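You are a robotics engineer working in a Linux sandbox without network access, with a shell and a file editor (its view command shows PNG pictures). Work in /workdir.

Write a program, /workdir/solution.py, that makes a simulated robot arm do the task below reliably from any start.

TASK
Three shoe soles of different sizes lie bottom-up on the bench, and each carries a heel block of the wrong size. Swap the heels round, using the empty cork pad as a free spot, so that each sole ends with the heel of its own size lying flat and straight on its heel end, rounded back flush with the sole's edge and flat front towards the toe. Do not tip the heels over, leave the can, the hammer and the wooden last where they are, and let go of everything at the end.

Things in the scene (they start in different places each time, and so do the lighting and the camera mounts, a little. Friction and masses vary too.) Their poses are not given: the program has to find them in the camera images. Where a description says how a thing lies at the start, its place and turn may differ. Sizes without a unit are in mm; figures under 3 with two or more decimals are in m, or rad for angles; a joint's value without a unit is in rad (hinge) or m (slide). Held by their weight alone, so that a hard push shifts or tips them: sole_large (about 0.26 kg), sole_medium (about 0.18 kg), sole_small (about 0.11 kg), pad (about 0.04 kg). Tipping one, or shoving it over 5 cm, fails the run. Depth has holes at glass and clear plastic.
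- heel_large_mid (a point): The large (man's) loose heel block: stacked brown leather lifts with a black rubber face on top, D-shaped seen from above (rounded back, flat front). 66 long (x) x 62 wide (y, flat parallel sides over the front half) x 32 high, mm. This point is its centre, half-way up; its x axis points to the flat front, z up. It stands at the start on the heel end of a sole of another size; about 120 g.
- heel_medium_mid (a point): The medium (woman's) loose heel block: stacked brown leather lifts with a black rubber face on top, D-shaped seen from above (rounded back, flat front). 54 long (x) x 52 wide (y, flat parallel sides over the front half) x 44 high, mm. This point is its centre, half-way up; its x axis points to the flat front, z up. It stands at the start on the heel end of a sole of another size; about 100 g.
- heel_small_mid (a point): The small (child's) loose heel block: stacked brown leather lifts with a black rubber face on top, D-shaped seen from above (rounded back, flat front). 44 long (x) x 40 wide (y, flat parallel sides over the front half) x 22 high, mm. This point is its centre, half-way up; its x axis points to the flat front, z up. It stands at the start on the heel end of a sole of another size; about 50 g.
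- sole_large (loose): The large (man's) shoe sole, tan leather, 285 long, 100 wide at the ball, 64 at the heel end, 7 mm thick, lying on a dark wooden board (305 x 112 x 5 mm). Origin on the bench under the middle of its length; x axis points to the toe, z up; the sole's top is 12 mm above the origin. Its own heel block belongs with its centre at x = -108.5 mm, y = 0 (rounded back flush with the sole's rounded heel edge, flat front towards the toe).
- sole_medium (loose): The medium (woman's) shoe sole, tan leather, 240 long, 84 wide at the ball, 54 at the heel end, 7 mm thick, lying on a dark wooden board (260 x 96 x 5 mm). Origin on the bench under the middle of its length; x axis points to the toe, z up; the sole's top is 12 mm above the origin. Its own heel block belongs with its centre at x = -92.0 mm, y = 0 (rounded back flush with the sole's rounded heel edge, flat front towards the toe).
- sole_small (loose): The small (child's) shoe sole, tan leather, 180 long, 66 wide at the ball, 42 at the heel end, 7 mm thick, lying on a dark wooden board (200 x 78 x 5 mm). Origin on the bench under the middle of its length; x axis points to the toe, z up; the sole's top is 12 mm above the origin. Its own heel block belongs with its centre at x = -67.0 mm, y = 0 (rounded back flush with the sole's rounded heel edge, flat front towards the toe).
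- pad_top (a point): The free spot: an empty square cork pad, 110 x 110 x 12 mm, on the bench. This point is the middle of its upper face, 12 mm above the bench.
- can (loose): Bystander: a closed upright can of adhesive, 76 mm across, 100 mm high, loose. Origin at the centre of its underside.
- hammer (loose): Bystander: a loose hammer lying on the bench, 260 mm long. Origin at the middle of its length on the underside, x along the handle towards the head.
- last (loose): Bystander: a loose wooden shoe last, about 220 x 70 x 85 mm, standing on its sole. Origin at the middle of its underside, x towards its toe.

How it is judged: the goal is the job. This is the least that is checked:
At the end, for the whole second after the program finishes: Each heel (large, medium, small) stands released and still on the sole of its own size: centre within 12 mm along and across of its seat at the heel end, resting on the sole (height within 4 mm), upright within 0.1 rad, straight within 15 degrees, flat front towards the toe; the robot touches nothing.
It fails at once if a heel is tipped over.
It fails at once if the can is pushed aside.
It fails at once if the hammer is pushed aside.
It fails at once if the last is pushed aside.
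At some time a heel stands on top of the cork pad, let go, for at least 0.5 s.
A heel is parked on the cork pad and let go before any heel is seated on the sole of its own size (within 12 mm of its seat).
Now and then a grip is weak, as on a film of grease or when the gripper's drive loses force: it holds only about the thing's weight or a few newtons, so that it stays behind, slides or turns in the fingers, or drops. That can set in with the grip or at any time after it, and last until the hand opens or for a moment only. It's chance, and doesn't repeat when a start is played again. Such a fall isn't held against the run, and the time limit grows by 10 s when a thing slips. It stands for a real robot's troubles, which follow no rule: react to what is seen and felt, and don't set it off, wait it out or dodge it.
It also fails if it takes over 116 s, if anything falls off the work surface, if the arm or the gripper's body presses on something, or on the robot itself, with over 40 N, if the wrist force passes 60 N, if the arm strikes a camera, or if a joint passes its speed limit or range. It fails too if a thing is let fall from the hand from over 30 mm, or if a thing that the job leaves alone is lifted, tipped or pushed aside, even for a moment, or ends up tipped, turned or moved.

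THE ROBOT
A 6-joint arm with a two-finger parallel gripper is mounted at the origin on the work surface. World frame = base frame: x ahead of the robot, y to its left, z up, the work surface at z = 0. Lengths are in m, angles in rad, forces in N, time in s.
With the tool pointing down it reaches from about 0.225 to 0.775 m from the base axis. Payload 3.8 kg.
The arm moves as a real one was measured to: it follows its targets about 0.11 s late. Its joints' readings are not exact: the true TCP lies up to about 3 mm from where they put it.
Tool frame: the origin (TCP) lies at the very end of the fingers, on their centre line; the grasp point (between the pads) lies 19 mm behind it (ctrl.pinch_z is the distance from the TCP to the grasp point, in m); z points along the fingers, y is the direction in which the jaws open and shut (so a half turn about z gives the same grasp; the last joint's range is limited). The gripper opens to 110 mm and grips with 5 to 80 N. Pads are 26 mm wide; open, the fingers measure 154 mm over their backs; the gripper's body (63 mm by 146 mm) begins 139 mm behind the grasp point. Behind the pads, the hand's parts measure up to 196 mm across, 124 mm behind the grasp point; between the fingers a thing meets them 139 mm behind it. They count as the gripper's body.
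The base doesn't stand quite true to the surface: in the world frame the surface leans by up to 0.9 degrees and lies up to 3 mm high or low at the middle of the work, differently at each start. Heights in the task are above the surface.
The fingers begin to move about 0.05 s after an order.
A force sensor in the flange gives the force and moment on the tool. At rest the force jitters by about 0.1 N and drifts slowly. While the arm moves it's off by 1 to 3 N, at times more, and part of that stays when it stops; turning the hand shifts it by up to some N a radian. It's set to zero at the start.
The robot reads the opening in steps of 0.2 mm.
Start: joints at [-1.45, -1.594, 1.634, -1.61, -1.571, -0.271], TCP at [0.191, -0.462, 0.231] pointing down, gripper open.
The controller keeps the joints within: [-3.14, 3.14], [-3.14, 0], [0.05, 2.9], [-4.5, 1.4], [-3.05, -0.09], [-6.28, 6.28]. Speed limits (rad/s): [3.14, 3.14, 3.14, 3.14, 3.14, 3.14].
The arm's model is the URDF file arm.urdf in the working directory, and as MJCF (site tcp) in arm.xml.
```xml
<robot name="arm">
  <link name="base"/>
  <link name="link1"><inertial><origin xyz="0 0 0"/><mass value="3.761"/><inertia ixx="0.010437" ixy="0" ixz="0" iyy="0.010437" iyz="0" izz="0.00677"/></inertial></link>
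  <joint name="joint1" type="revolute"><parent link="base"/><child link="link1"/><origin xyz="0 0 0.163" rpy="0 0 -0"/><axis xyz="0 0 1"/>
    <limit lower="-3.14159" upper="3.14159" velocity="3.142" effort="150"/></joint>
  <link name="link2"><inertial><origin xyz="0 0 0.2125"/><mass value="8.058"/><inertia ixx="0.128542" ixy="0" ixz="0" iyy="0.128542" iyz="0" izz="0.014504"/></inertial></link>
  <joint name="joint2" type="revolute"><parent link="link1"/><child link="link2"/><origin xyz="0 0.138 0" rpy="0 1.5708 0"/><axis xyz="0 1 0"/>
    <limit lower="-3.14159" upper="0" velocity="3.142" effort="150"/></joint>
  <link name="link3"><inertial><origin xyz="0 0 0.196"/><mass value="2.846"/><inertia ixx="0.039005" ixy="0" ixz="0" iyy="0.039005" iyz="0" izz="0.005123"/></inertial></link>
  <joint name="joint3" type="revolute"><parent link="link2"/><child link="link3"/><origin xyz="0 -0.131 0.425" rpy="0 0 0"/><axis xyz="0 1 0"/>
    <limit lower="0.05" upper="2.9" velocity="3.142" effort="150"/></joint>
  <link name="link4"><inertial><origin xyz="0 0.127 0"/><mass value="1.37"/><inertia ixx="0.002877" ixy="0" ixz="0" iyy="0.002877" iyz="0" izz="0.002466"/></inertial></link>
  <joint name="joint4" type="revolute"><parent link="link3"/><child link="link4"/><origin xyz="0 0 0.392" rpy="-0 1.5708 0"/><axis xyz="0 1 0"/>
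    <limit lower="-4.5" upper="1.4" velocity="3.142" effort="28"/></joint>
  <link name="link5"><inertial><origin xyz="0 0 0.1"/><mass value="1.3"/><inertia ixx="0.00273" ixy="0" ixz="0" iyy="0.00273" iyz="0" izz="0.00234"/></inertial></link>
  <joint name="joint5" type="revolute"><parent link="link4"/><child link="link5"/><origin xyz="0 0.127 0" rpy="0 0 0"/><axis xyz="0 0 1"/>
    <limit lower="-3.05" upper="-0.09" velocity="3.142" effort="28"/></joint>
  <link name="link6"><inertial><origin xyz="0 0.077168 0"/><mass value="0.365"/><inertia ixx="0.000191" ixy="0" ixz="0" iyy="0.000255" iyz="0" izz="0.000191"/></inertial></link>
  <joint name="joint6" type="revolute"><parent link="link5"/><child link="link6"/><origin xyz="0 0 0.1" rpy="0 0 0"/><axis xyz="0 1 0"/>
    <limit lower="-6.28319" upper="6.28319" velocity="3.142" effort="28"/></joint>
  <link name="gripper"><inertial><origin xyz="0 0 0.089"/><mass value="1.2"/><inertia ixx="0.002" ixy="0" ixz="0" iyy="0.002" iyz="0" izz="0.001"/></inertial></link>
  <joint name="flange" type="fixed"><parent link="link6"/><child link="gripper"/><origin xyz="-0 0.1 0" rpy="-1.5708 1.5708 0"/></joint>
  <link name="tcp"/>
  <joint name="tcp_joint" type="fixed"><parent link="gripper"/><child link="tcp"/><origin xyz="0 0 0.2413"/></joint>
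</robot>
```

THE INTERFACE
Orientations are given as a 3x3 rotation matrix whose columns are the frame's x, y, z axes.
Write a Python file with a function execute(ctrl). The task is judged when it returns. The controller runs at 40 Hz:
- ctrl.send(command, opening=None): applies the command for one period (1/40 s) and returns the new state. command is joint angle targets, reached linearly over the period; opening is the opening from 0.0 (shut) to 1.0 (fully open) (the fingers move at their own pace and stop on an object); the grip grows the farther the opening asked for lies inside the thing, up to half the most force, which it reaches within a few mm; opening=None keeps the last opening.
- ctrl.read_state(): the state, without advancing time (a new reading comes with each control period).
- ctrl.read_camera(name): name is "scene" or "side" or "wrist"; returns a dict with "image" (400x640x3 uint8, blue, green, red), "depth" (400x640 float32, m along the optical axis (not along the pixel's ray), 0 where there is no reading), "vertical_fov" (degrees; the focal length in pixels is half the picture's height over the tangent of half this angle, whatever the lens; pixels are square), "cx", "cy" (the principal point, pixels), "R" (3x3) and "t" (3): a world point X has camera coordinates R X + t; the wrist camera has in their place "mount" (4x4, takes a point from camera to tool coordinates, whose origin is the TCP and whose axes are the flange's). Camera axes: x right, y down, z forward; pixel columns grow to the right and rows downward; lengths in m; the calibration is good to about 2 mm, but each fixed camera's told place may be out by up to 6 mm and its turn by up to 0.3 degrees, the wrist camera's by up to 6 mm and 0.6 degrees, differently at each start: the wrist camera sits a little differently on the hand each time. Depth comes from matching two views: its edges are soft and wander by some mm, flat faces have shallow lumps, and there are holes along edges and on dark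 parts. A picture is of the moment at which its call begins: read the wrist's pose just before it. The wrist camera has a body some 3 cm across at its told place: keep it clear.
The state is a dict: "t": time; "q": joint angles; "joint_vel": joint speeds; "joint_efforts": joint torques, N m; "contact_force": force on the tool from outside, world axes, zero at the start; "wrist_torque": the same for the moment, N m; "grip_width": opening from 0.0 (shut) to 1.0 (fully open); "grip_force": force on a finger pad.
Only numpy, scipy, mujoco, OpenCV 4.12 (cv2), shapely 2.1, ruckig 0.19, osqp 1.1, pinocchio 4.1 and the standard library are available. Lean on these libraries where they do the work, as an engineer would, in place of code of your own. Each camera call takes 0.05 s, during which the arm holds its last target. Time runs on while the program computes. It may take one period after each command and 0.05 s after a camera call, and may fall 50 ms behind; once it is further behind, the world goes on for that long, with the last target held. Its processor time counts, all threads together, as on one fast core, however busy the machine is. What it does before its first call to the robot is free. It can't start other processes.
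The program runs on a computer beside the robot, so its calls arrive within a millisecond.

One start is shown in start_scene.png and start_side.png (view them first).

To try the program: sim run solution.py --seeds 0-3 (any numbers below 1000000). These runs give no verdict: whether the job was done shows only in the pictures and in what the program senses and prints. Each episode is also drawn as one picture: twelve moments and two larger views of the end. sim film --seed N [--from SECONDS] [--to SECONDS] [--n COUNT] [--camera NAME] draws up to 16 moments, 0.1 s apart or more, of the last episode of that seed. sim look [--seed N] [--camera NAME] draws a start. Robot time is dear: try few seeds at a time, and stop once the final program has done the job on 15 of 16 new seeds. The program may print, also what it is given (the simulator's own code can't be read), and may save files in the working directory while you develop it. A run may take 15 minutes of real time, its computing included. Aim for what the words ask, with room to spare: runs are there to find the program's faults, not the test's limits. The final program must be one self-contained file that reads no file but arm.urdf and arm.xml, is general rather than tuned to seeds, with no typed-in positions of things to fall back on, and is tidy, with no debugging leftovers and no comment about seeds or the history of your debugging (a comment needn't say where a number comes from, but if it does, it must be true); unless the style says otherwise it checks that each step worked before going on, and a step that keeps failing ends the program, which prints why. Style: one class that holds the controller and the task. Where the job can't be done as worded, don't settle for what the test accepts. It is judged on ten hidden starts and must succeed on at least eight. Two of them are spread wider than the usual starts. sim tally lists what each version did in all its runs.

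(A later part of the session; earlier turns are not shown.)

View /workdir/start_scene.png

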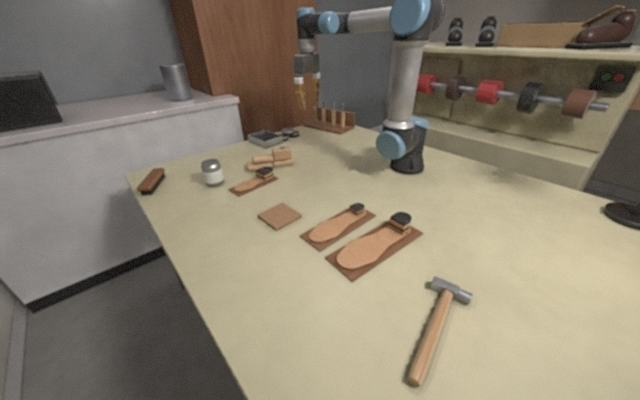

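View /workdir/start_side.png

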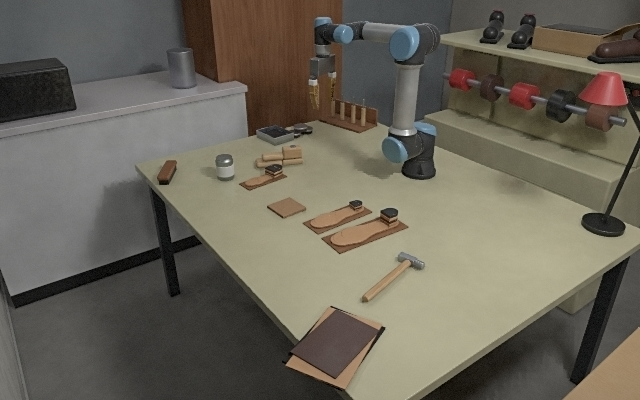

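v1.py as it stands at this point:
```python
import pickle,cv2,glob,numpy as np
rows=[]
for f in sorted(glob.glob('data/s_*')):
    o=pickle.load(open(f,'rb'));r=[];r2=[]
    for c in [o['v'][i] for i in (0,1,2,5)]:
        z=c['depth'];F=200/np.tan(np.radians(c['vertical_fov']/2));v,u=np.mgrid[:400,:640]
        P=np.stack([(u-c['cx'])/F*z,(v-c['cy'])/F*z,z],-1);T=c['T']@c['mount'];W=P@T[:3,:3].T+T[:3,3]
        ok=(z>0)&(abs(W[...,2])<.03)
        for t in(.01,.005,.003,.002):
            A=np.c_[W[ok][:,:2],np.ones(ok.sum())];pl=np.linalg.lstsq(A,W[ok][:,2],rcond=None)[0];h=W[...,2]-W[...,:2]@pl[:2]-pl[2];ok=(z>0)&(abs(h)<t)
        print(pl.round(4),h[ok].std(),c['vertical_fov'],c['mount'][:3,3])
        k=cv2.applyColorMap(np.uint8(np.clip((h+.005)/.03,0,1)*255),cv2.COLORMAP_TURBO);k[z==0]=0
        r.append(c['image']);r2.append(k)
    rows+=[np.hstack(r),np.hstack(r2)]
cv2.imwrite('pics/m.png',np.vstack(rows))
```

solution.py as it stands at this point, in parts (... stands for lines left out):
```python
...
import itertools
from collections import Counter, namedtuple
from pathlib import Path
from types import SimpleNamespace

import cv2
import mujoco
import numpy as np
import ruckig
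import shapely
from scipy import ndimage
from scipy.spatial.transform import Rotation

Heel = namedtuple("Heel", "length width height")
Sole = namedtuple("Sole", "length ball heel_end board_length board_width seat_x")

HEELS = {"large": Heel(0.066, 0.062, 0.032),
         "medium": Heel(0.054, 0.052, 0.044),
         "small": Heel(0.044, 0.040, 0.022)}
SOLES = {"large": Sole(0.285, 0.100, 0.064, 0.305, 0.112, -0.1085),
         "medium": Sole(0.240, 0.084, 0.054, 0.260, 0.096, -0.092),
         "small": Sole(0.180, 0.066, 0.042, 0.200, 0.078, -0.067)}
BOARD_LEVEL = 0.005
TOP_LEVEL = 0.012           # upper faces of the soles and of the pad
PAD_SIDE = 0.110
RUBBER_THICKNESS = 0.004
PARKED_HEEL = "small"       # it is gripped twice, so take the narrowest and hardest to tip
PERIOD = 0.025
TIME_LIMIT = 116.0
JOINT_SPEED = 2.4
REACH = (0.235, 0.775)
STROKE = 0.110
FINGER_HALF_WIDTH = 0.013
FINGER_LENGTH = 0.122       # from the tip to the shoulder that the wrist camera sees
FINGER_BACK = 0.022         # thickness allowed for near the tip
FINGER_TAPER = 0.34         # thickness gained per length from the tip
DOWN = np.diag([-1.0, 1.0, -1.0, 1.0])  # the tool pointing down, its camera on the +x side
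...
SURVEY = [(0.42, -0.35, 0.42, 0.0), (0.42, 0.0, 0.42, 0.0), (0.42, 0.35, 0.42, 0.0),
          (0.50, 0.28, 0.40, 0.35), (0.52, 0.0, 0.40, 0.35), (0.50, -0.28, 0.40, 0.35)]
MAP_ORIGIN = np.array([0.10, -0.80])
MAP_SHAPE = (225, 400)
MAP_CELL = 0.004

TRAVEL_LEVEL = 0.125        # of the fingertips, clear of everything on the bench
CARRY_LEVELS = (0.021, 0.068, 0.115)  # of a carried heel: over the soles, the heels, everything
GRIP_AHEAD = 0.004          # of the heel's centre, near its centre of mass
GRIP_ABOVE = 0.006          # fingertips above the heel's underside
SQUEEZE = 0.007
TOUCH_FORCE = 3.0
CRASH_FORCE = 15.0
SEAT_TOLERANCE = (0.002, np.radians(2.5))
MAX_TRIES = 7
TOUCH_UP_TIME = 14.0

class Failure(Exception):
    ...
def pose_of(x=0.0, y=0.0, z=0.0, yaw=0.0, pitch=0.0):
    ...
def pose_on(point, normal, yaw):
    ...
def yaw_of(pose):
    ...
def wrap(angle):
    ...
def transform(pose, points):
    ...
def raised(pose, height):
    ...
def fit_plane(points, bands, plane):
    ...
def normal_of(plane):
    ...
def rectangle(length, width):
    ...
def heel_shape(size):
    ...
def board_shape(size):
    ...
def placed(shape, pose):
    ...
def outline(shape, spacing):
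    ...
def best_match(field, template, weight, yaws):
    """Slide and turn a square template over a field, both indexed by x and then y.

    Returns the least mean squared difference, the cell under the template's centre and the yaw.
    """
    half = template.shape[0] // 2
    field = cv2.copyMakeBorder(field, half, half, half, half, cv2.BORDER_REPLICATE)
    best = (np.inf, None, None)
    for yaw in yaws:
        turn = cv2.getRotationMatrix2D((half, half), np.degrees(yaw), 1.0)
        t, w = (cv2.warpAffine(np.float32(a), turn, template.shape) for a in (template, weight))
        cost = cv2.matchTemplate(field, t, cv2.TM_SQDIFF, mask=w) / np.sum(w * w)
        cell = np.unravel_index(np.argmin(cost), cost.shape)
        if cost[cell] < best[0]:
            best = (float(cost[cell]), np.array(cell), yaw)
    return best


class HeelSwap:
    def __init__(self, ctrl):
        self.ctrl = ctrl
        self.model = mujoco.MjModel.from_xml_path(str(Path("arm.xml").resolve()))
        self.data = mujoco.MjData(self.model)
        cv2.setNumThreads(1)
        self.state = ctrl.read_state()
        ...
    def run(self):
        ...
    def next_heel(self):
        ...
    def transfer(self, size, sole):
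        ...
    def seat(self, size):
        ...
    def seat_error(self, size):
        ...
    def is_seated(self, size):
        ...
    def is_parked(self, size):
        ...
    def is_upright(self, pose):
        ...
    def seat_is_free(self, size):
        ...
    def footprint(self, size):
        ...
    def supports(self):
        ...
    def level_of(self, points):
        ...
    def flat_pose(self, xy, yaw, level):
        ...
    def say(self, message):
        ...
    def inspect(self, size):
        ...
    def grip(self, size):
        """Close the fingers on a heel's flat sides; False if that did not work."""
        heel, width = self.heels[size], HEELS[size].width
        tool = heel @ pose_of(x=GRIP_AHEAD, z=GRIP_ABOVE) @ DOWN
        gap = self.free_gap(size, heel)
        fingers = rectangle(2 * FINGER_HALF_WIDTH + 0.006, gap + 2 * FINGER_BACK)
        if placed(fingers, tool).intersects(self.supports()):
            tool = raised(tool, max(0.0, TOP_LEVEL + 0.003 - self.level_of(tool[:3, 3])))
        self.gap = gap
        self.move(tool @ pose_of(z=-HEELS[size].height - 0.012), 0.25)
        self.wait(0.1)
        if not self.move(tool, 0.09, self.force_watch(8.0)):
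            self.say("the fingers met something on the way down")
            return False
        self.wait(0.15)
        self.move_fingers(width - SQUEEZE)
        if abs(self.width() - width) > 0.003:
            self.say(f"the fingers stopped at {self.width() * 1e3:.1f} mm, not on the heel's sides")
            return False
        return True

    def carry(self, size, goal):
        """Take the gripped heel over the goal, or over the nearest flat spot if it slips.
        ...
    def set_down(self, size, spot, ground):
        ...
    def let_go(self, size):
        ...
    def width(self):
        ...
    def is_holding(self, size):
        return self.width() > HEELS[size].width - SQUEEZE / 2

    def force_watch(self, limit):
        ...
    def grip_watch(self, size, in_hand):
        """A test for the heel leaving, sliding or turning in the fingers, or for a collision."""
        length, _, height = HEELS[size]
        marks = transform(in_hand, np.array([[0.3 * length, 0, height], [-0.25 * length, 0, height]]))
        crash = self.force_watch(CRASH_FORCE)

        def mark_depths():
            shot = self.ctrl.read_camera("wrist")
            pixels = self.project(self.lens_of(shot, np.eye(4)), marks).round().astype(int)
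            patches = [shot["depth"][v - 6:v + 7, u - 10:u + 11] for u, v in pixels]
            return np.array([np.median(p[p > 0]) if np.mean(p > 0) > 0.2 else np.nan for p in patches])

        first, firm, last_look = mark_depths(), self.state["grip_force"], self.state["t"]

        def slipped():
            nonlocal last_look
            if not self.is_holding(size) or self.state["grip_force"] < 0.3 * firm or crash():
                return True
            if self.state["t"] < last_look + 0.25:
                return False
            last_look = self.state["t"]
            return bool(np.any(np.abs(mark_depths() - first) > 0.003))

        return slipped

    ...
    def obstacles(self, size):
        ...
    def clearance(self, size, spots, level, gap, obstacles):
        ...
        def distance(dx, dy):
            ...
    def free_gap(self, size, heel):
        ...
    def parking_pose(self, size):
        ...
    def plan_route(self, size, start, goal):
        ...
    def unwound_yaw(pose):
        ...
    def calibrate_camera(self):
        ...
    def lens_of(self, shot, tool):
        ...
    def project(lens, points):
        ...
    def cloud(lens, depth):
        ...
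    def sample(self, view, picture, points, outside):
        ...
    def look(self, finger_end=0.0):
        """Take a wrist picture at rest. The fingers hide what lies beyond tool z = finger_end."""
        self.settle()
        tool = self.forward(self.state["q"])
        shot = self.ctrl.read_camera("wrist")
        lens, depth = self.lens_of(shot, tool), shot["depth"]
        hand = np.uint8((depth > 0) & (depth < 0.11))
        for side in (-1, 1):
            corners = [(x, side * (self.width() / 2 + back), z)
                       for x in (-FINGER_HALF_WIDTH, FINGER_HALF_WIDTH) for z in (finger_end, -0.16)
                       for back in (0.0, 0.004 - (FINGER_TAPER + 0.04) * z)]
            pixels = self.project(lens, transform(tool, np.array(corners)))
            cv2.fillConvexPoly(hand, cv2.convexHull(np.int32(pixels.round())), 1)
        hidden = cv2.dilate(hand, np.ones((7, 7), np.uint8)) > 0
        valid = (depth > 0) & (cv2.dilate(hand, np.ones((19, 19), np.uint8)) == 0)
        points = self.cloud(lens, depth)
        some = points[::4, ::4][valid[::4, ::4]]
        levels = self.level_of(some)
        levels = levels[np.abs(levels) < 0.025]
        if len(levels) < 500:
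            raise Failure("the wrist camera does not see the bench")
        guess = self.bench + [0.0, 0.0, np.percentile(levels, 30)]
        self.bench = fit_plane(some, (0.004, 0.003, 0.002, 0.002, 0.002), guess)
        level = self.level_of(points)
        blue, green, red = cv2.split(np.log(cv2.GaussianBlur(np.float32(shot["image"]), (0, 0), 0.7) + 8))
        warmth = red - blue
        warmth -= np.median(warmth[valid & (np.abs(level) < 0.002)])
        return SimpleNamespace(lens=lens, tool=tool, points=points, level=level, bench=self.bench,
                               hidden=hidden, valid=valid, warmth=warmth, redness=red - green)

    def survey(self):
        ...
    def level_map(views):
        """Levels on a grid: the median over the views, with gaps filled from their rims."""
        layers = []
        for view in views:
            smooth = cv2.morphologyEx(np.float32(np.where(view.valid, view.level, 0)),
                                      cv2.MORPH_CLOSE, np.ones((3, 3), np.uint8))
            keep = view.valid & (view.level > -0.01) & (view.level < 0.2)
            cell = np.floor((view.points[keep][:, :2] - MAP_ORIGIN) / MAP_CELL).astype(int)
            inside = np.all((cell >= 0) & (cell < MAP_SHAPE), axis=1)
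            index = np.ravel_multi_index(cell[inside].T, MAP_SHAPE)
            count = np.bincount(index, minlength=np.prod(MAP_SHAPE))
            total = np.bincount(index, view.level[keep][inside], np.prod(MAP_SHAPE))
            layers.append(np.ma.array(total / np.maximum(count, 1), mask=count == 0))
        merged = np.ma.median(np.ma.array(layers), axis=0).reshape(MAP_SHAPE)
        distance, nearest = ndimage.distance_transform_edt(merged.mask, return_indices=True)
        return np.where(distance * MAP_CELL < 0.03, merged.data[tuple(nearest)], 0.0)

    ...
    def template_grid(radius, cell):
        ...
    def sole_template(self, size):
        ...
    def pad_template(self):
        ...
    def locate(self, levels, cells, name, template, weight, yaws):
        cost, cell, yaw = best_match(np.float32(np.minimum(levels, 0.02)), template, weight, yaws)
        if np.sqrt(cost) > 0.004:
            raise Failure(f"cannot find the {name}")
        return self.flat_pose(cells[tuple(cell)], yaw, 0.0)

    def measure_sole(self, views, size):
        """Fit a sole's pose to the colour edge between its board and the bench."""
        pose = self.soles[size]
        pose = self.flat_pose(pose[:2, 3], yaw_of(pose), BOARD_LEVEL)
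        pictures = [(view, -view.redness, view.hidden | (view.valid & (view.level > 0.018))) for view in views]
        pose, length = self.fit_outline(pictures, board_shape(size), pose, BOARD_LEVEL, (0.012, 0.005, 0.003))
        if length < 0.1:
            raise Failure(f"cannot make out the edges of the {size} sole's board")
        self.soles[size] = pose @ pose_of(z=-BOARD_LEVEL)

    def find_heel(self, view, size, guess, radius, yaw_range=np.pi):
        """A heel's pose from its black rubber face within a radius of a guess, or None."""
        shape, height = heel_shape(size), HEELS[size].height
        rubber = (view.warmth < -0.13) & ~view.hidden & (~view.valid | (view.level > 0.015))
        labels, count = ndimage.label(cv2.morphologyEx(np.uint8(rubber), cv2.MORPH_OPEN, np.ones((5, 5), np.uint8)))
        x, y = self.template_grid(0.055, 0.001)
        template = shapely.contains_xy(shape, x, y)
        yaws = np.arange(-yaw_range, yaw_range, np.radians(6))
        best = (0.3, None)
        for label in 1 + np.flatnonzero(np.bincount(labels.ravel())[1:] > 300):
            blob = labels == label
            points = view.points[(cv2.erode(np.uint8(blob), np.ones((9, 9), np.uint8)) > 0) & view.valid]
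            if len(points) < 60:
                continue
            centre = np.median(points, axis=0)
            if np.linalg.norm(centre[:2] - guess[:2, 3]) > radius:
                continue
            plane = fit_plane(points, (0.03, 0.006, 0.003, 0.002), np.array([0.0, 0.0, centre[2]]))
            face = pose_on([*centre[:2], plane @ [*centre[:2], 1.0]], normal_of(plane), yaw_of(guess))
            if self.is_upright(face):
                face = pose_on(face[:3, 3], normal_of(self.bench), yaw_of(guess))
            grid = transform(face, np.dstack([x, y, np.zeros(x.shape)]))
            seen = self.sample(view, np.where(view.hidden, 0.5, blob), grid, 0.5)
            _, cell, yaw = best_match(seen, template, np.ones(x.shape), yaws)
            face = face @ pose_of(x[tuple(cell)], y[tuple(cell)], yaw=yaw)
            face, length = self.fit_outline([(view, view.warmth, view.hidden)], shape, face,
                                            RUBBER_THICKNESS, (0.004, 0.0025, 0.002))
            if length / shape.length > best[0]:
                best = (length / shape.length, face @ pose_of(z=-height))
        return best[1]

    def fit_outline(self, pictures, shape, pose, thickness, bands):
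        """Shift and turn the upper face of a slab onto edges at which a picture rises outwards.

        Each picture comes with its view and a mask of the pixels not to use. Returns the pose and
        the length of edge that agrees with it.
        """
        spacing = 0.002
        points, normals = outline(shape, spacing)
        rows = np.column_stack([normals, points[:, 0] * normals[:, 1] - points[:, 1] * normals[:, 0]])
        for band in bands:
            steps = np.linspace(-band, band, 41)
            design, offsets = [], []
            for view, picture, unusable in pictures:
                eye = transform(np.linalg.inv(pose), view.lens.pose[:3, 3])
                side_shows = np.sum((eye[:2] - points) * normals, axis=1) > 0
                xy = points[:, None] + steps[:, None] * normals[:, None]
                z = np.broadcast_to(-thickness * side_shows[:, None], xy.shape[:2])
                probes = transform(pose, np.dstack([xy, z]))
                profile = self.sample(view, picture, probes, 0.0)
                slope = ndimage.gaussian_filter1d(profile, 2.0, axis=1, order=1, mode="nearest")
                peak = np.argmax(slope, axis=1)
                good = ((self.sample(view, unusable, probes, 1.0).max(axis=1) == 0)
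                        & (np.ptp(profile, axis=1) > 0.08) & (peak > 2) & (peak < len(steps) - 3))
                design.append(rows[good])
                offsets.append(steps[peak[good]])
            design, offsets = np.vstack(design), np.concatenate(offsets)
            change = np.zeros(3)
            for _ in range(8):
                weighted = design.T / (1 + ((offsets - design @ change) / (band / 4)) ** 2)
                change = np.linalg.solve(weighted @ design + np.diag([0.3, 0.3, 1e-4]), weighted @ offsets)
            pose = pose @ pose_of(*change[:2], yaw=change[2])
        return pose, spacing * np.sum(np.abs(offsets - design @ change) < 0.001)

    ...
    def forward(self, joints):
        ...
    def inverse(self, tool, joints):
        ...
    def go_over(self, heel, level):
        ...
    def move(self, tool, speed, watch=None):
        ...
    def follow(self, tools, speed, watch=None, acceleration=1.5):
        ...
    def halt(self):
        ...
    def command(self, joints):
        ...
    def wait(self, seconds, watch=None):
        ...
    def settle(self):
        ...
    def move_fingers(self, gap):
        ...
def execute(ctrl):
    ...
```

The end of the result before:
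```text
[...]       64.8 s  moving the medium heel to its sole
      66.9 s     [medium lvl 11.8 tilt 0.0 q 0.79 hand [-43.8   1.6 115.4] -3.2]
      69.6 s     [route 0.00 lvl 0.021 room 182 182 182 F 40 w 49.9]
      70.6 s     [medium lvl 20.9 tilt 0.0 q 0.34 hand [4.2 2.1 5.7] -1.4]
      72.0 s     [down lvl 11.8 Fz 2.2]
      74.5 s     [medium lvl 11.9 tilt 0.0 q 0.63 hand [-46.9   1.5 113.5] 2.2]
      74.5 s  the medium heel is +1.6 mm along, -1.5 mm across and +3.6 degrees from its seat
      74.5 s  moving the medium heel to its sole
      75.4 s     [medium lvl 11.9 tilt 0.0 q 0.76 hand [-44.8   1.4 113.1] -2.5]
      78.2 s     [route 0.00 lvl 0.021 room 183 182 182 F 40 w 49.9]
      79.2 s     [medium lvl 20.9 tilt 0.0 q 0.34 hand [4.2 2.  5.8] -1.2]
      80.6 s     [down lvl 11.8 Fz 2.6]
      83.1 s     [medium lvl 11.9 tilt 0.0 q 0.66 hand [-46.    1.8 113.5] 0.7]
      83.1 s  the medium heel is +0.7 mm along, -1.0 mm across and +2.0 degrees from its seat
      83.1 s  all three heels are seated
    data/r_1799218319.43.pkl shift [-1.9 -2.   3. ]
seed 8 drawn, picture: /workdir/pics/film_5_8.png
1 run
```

```bash
cd /workdir; cat > replay.py <<'E'
import pickle,sys,glob,cv2,numpy as np,time
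from solution import *
class C:
    def read_state(s): return s.st
    def read_camera(s,n): return s.shot
def views(f,only=True):
    d=pickle.load(open(f,'rb'));c=C();c.st=d['looks'][0]['state'];t=HeelSwap(c);t.settle=lambda:None
    for i,L in enumerate(d['looks']):
        if only and 'find' not in L: continue
        c.st=t.state=L['state'];c.shot=L['shot'];t.bench=L['bench'];t.mount_shift=L['shift']
        t0=time.process_time();v=t.look(L['fe']);v.dt=time.process_time()-t0
        yield i,t,v,L,d
if __name__=='__main__':
    f=sorted(glob.glob('data/r_*'))[int(sys.argv[1])];tiles=[]
    sel=[int(a) for a in sys.argv[2:]]
    for i,t,v,L,d in views(f):
        if sel and i not in sel: continue
        size,g,r,yr=L['find'];t0=time.process_time();p=t.find_heel(v,size,g,r,yr);dt=time.process_time()-t0
        top=(g if p is None else p)@pose_of(z=HEELS[size].height);c=t.project(v.lens,top[:3,3]).astype(int);S=2;H=80
        ims=[np.uint8(np.clip(L['shot']['image']*1.5,0,255)),cv2.applyColorMap(np.uint8(np.clip((v.warmth+.5)*220,0,255)),cv2.COLORMAP_TURBO)]
        ims[1][v.hidden]//=2;o=[]
        for im in ims:
            im=cv2.resize(cv2.getRectSubPix(im,(2*H+1,2*H+1),(float(c[0]),float(c[1]))),None,fx=S,fy=S,interpolation=cv2.INTER_CUBIC)
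            if p is not None:
                pts=outline(heel_shape(size),.004)[0];px=(t.project(v.lens,transform(top,np.c_[pts,0*pts[:,0]]))-c+H+.5)*S-.5
                for a in px: cv2.circle(im,tuple(a.round().astype(int)),1,(255,255,255),-1)
            cv2.putText(im,str(i),(5,15),0,.5,(255,255,255));o.append(im)
        tiles.append(np.hstack(o))
        print(i,size,f'{v.dt:.3f} {dt:.3f}',None if p is None else ((np.linalg.inv(v.tool)@p)[:3,3]*1e3).round(1), None if p is None else np.degrees(yaw_of(p)).round(1))
    while len(tiles)%3: tiles.append(tiles[0]*0)
    cv2.imwrite('pics/m.png',np.vstack([np.hstack(tiles[i:i+3]) for i in range(0,len(tiles),3)]))
E
OMP_NUM_THREADS=1 python replay.py -1
```

View /workdir/pics/m.png

View /workdir/pics/film_5_8.png

```text
7 small 0.200 2.430 [-42.9   0.5 113.7] -0.9
8 small 0.195 0.439 [ 1.7  1.  14.8] 24.3
9 small 0.067 2.341 [-47.3  -0.2 113.4] -19.6
10 small 0.042 2.063 [-45.3   1.  113. ] -24.2
11 small 0.083 0.411 None None
12 small 0.115 2.365 [-46.4   1.2 113.4] -0.1
13 medium 0.065 2.376 [-46.2   1.7 111.7] -1.8
14 medium 0.066 0.420 [ 5.7  1.5 15.1] -2.9
15 medium 0.069 2.315 [-46.1   1.  113.5] 2.3
16 large 0.062 2.376 [-43.3   3.  110.6] -9.0
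17 large 0.053 0.429 [4.6 1.5 5.8] 3.1
18 large 0.067 2.488 [-45.2   0.9 113.4] 5.7
19 small 0.068 2.306 [-45.7   1.1 114.6] -2.3
20 small 0.064 0.419 None None
21 small 0.092 2.413 [-45.5   1.3 113.4] -1.9
22 medium 0.045 2.213 [-43.8   1.6 115.4] -0.9
23 medium 0.106 0.414 [4.2 2.1 5.7] -3.1
24 medium 0.056 2.254 [-46.9   1.5 113.5] 1.8
25 medium 0.067 2.272 [-44.8   1.4 113.1] -0.8
26 medium 0.059 0.399 [4.2 2.  5.8] -3.0
27 medium 0.059 1.905 [-46.    1.8 113.5] 0.2
```

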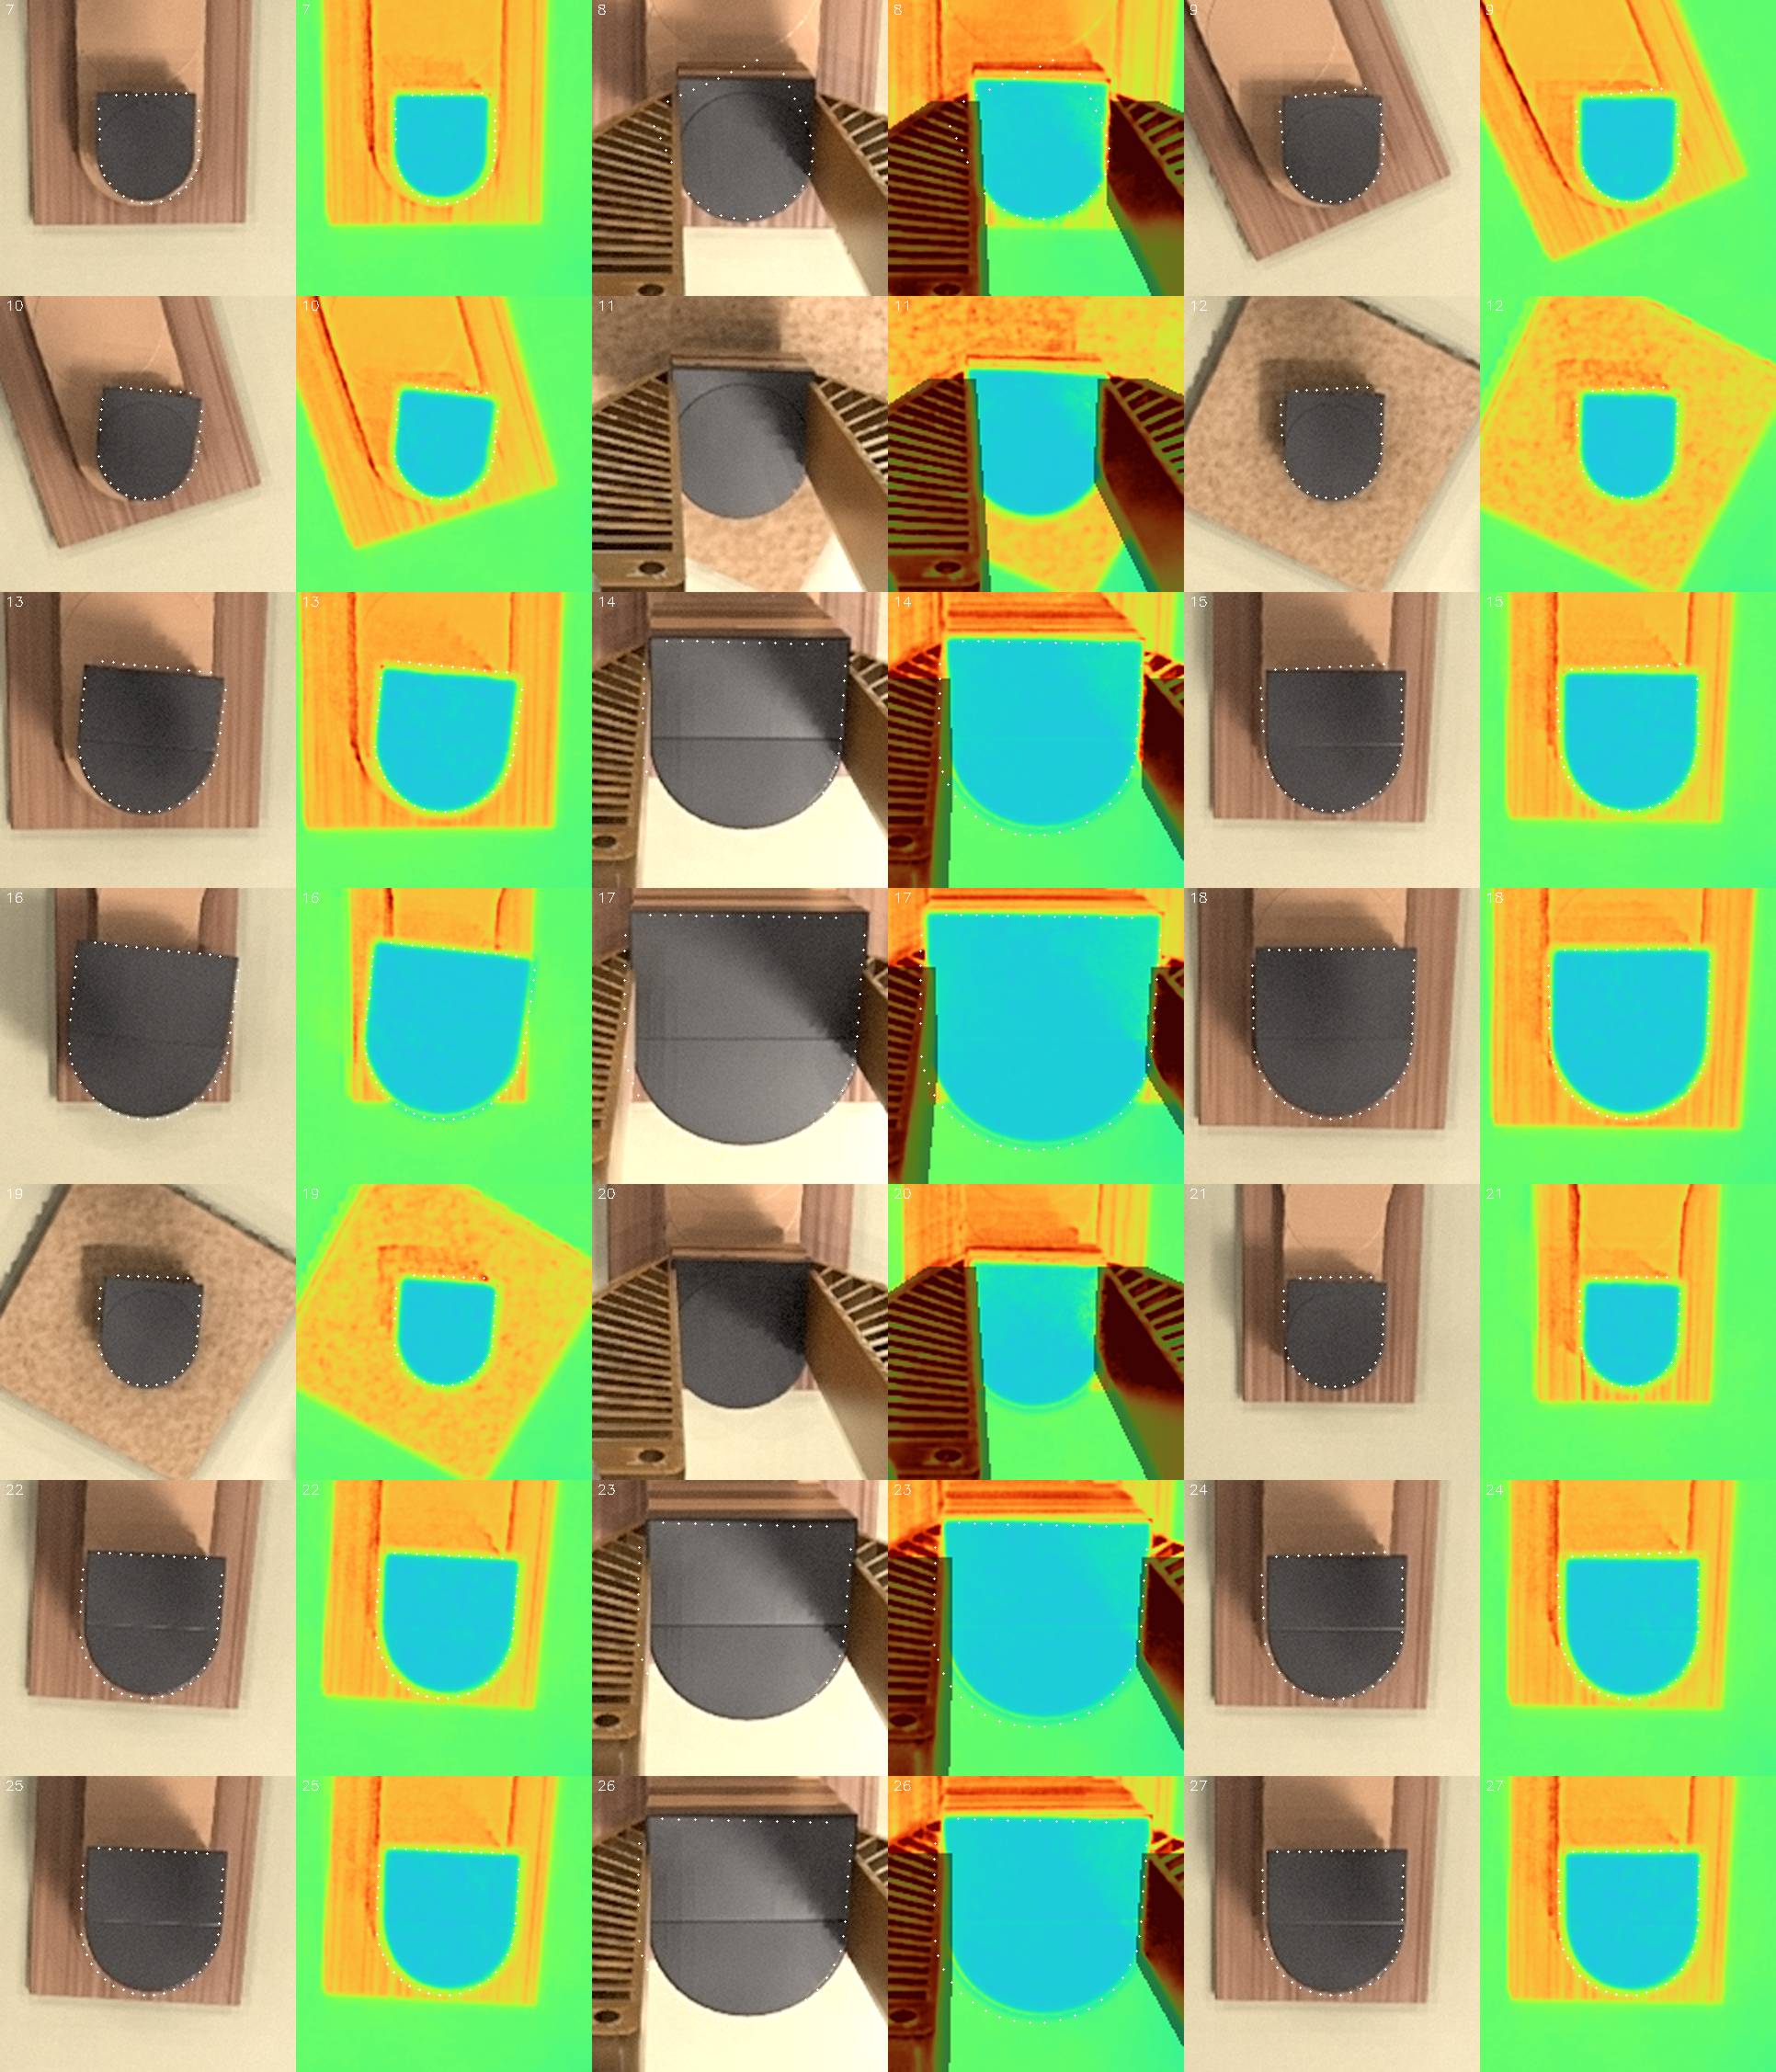

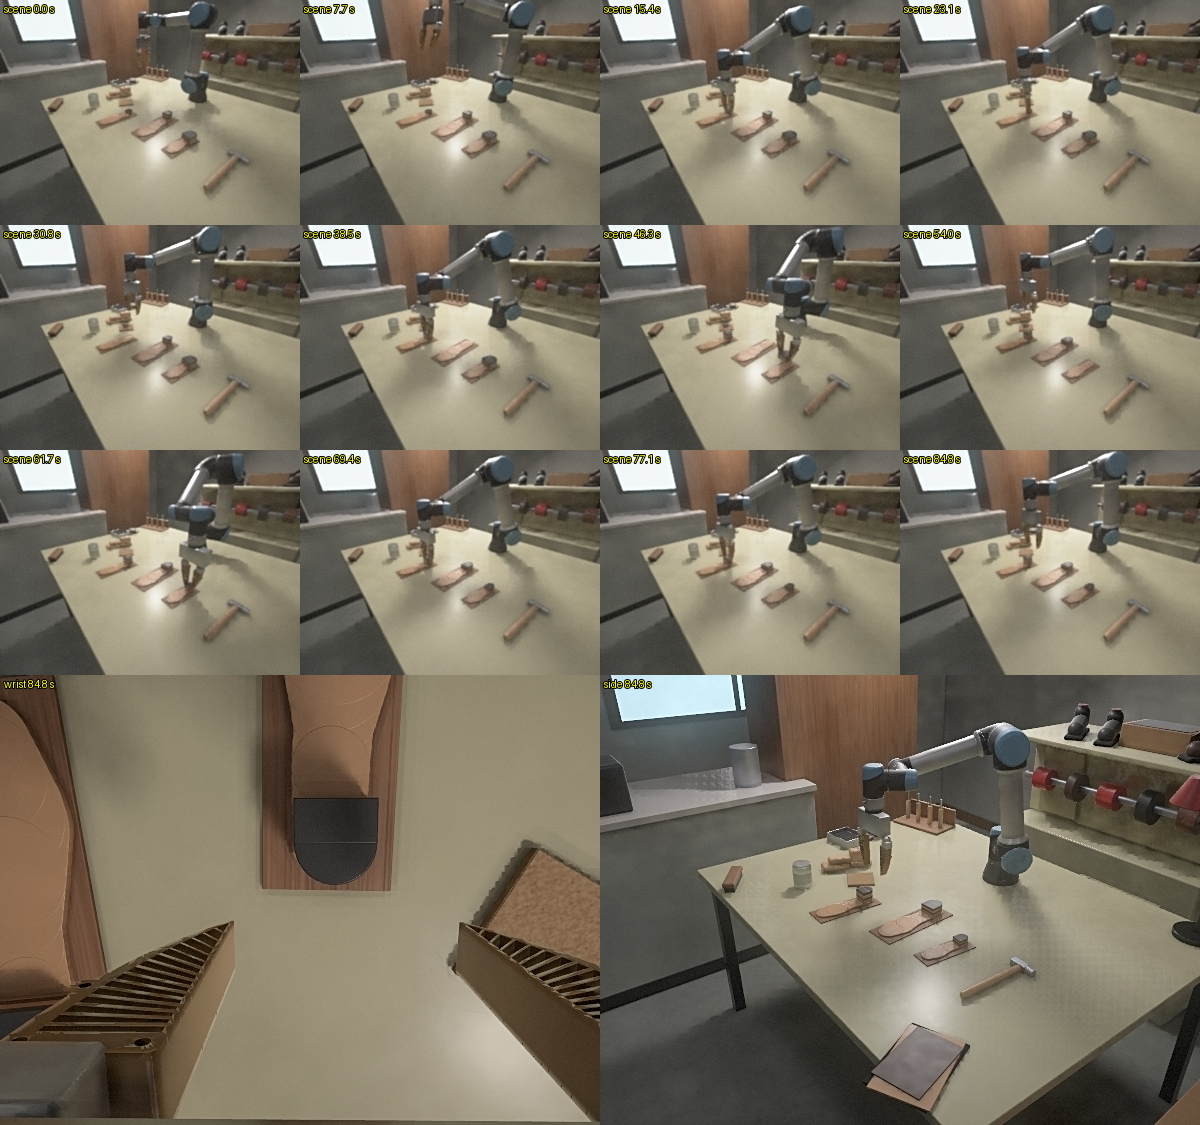

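```bash
cd /workdir; python - <<'E'
s=open('solution.py').read()
def rep(a,b):
    global s
    assert s.count(a)==1,(s.count(a),a); s=s.replace(a,b)
rep('from scipy import ndimage','from scipy import fft, ndimage')
a=s.index('    half = template.shape[0] // 2\n');b=s.index('class HeelSwap')
s=s[:a]+'''    half = template.shape[0] // 2
    padded = np.pad(np.float32(field), half)
    shape = [fft.next_fast_len(n, real=True) for n in padded.shape]
    linear, squared = fft.rfft2(padded, shape), fft.rfft2(padded ** 2, shape)
    best = (np.inf, None, None)
    for yaw in yaws:
        turn = cv2.getRotationMatrix2D((half, half), np.degrees(yaw), 1.0)
        t, w = (cv2.warpAffine(np.float32(a), turn, template.shape) for a in (template, weight))
        spectrum = squared * fft.rfft2(w, shape).conj() - 2 * linear * fft.rfft2(w * t, shape).conj()
        cost = (fft.irfft2(spectrum, shape)[:field.shape[0], :field.shape[1]] + np.sum(w * t * t)) / w.sum()
        cell = np.unravel_index(np.argmin(cost), cost.shape)
        if cost[cell] < best[0]:
            best = (float(cost[cell]), np.array(cell), yaw)
    return best


'''+s[b:]
rep("best_match(np.float32(np.minimum(levels, 0.02)),","best_match(np.minimum(levels, 0.02),")
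rep('''        blue, green, red = cv2.split(np.log(cv2.GaussianBlur(np.float32(shot["image"]), (0, 0), 0.7) + 8))
        warmth = red - blue
        warmth -= np.median(warmth[valid & (np.abs(level) < 0.002)])
        return SimpleNamespace(lens=lens, tool=tool, points=points, level=level, bench=self.bench,
                               hidden=hidden, valid=valid, warmth=warmth, redness=red - green)
''','''        image = cv2.GaussianBlur(np.float32(shot["image"]), (0, 0), 0.7) + 8
        bench_colour = np.median(image[::4, ::4][(valid & (np.abs(level) < 0.002))[::4, ::4]], axis=0)
        blue, green, red = cv2.split(image / bench_colour)
        return SimpleNamespace(lens=lens, tool=tool, points=points, level=level, bench=self.bench,
                               hidden=hidden, valid=valid, blue=blue, green=green, red=red)
''')
rep("(view, -view.redness,","(view, view.green - view.red,")
rep("(view.warmth < -0.13)","(view.red < 0.88 * view.blue)")
rep("[(view, view.warmth, view.hidden)]","[(view, view.red - 0.8 * view.blue, view.hidden)]")
rep('''        rows = np.column_stack([normals, points[:, 0] * normals[:, 1] - points[:, 1] * normals[:, 0]])
''','''        turning = points[:, 0] * normals[:, 1] - points[:, 1] * normals[:, 0]
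        rows = np.column_stack([normals, turning, np.ones(len(points))])  # x, y, yaw, outset
        damping = np.diag([0.3, 0.3, 1e-4, 1.0])
''')
rep("change = np.zeros(3)","change = np.zeros(4)")
rep("np.diag([0.3, 0.3, 1e-4]), w","damping, w")
rep("np.ptp(profile, axis=1) > 0.08","np.ptp(profile, axis=1) > 0.04")
rep("(0.004, 0.0025, 0.002))","(0.005, 0.003, 0.003))")
rep('''        smooth = cv2.morphologyEx(np.float32(np.where(view.valid, view.level, 0)),
                                      cv2.MORPH_CLOSE, np.ones((3, 3), np.uint8))
    ''','')
rep("SQUEEZE = 0.007","SQUEEZE = 0.010             # the opening asked for lies this far inside the heel\nFIRM_GRIP = 15.0")
rep('''        if abs(self.width() - width) > 0.003:''','''        if not self.is_holding(size) or self.width() > width + 0.002:''')
rep('''sides")
            return False
''','''sides")
            return False
        if self.state["grip_force"] < FIRM_GRIP:
            self.say(f"the grip is weak, {self.state['grip_force']:.0f} N")
            return False
''')
rep("width - SQUEEZE / 2","width - 0.6 * SQUEEZE")
rep('''first, firm, last_look = mark_depths(), self.state["grip_force"], self.state["t"]''','''first, last_look = mark_depths(), self.state["t"]''')
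rep("< 0.3 * firm or","< FIRM_GRIP or")
open('solution.py','w').write(s)
E
sed -i 's/(v.warmth+.5)\*220/(v.red-.8*v.blue+.1)*400/' replay.py
sed 's/^        return pose, spacing/        print("   inset",round(change[3]*1e3,2),"q",round(spacing * np.sum(np.abs(offsets - design @ change) < 0.001)\/shape.length,2),end=" ");return pose, spacing/' solution.py > sol_dbg.py; sed 's/from solution/from sol_dbg/' replay.py > replay2.py; OMP_NUM_THREADS=1 python replay2.py -1
cat solution.py > probe2.py; cat >> probe2.py <<'E'
def execute(ctrl):
    t=HeelSwap(ctrl);t.calibrate_camera();t.look()
    t.move(pose_of(.28,-.1,.1)@DOWN,.5);t.look()
    t.move(t.flat_pose([.28,-.1],0,.012)@DOWN,.2);t.look();t.wait(.2)
    f0=t.state['contact_force'][2]
    def w():
        return t.state['contact_force'][2]-f0>2
    r=t.move(t.flat_pose([.28,-.1],0,-.006)@DOWN,.006,w)
    print(r,t.mount_shift,'tip level at touch',t.level_of(t.forward(t.state['q'])[:3,3]))
    t.move(raised(t.tool,.03),.1)
E
sim run probe2.py --seeds 4-5
```

View /workdir/pics/m.png

```text
   inset -0.28 q 0.93 7 small 0.297 0.200 [-43.7   2.3 113.7] -2.5
   inset -0.41 q 0.54 8 small 0.179 0.055 [ 3.  -0.  14.8] -1.3
   inset -0.17 q 0.93 9 small 0.143 0.156 [-46.2   0.6 113.4] -26.0
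   inset -0.1 q 0.93 10 small 0.036 0.179 [-44.8   2.  113.1] -25.9
   inset -0.33 q 0.44 11 small 0.038 0.055 [4.6 0.2 5.8] -4.5
   inset -0.13 q 0.93 12 small 0.054 0.335 [-45.    0.8 113.4] -4.3
   inset -0.25 q 0.94 13 medium 0.063 0.363 [-45.    2.5 111.7] -1.1
   inset -0.24 q 0.6 14 medium 0.064 0.105 [ 4.   0.1 15.1] -2.5
   inset -0.31 q 0.94 15 medium 0.065 0.324 [-45.1   0.3 113.5] -0.8
   inset -0.16 q 0.95 16 large 0.072 0.385 [-44.    3.7 110.6] -8.9
   inset -0.24 q 0.65 17 large 0.069 0.109 [3.3 0.  5.8] 3.8
   inset -0.1 q 0.95 18 large 0.054 0.330 [-46.1   0.3 113.4] 5.1
   inset -0.09 q 0.93 19 small 0.124 0.335 [-44.5   0.5 114.6] -4.0
   inset -0.29 q 0.23 20 small 0.066 0.122 None None
   inset -0.1 q 0.93 21 small 0.061 0.267 [-44.2   0.6 113.4] -4.0
   inset -0.31 q 0.94 22 medium 0.049 0.257 [-4.480e+01  1.000e-01  1.154e+02] -0.7
   inset -0.05 q 0.6 23 medium 0.054 0.075 [2.3 0.2 5.7] -2.9
   inset -0.34 q 0.94 24 medium 0.053 0.212 [-46.8   0.4 113.5] -0.3
   inset -0.33 q 0.94 25 medium 0.034 0.195 [-45.8  -0.2 113.1] -0.2
   inset -0.0 q 0.6 26 medium 0.103 0.080 [2.2 0.2 5.8] -2.6
   inset -0.34 q 0.94 27 medium 0.054 0.321 [-46.8   0.4 113.5] -0.1
seed 4: ran (7.02 s)
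  peaks (forces smoothed over 0.04 s; joint_speed as a share of its limit): {'wrist_N': 5.83, 'joint_speed': 0.34}
  printed:
    False [ 1.65479774e-03 -9.25869730e-05 -1.99749998e-03] tip level at touch -8.41251355775327e-05
seed 5: ran (6.97 s)
  peaks (forces smoothed over 0.04 s; joint_speed as a share of its limit): {'wrist_N': 5.96, 'joint_speed': 0.34}
  printed:
    False [4.24942047e-03 1.41803858e-03 6.03718742e-06] tip level at touch 0.000337342515835132
seed 4 drawn, picture: /workdir/pics/film_7_4.png
seed 5 drawn, picture: /workdir/pics/film_7_5.png
2 run
```

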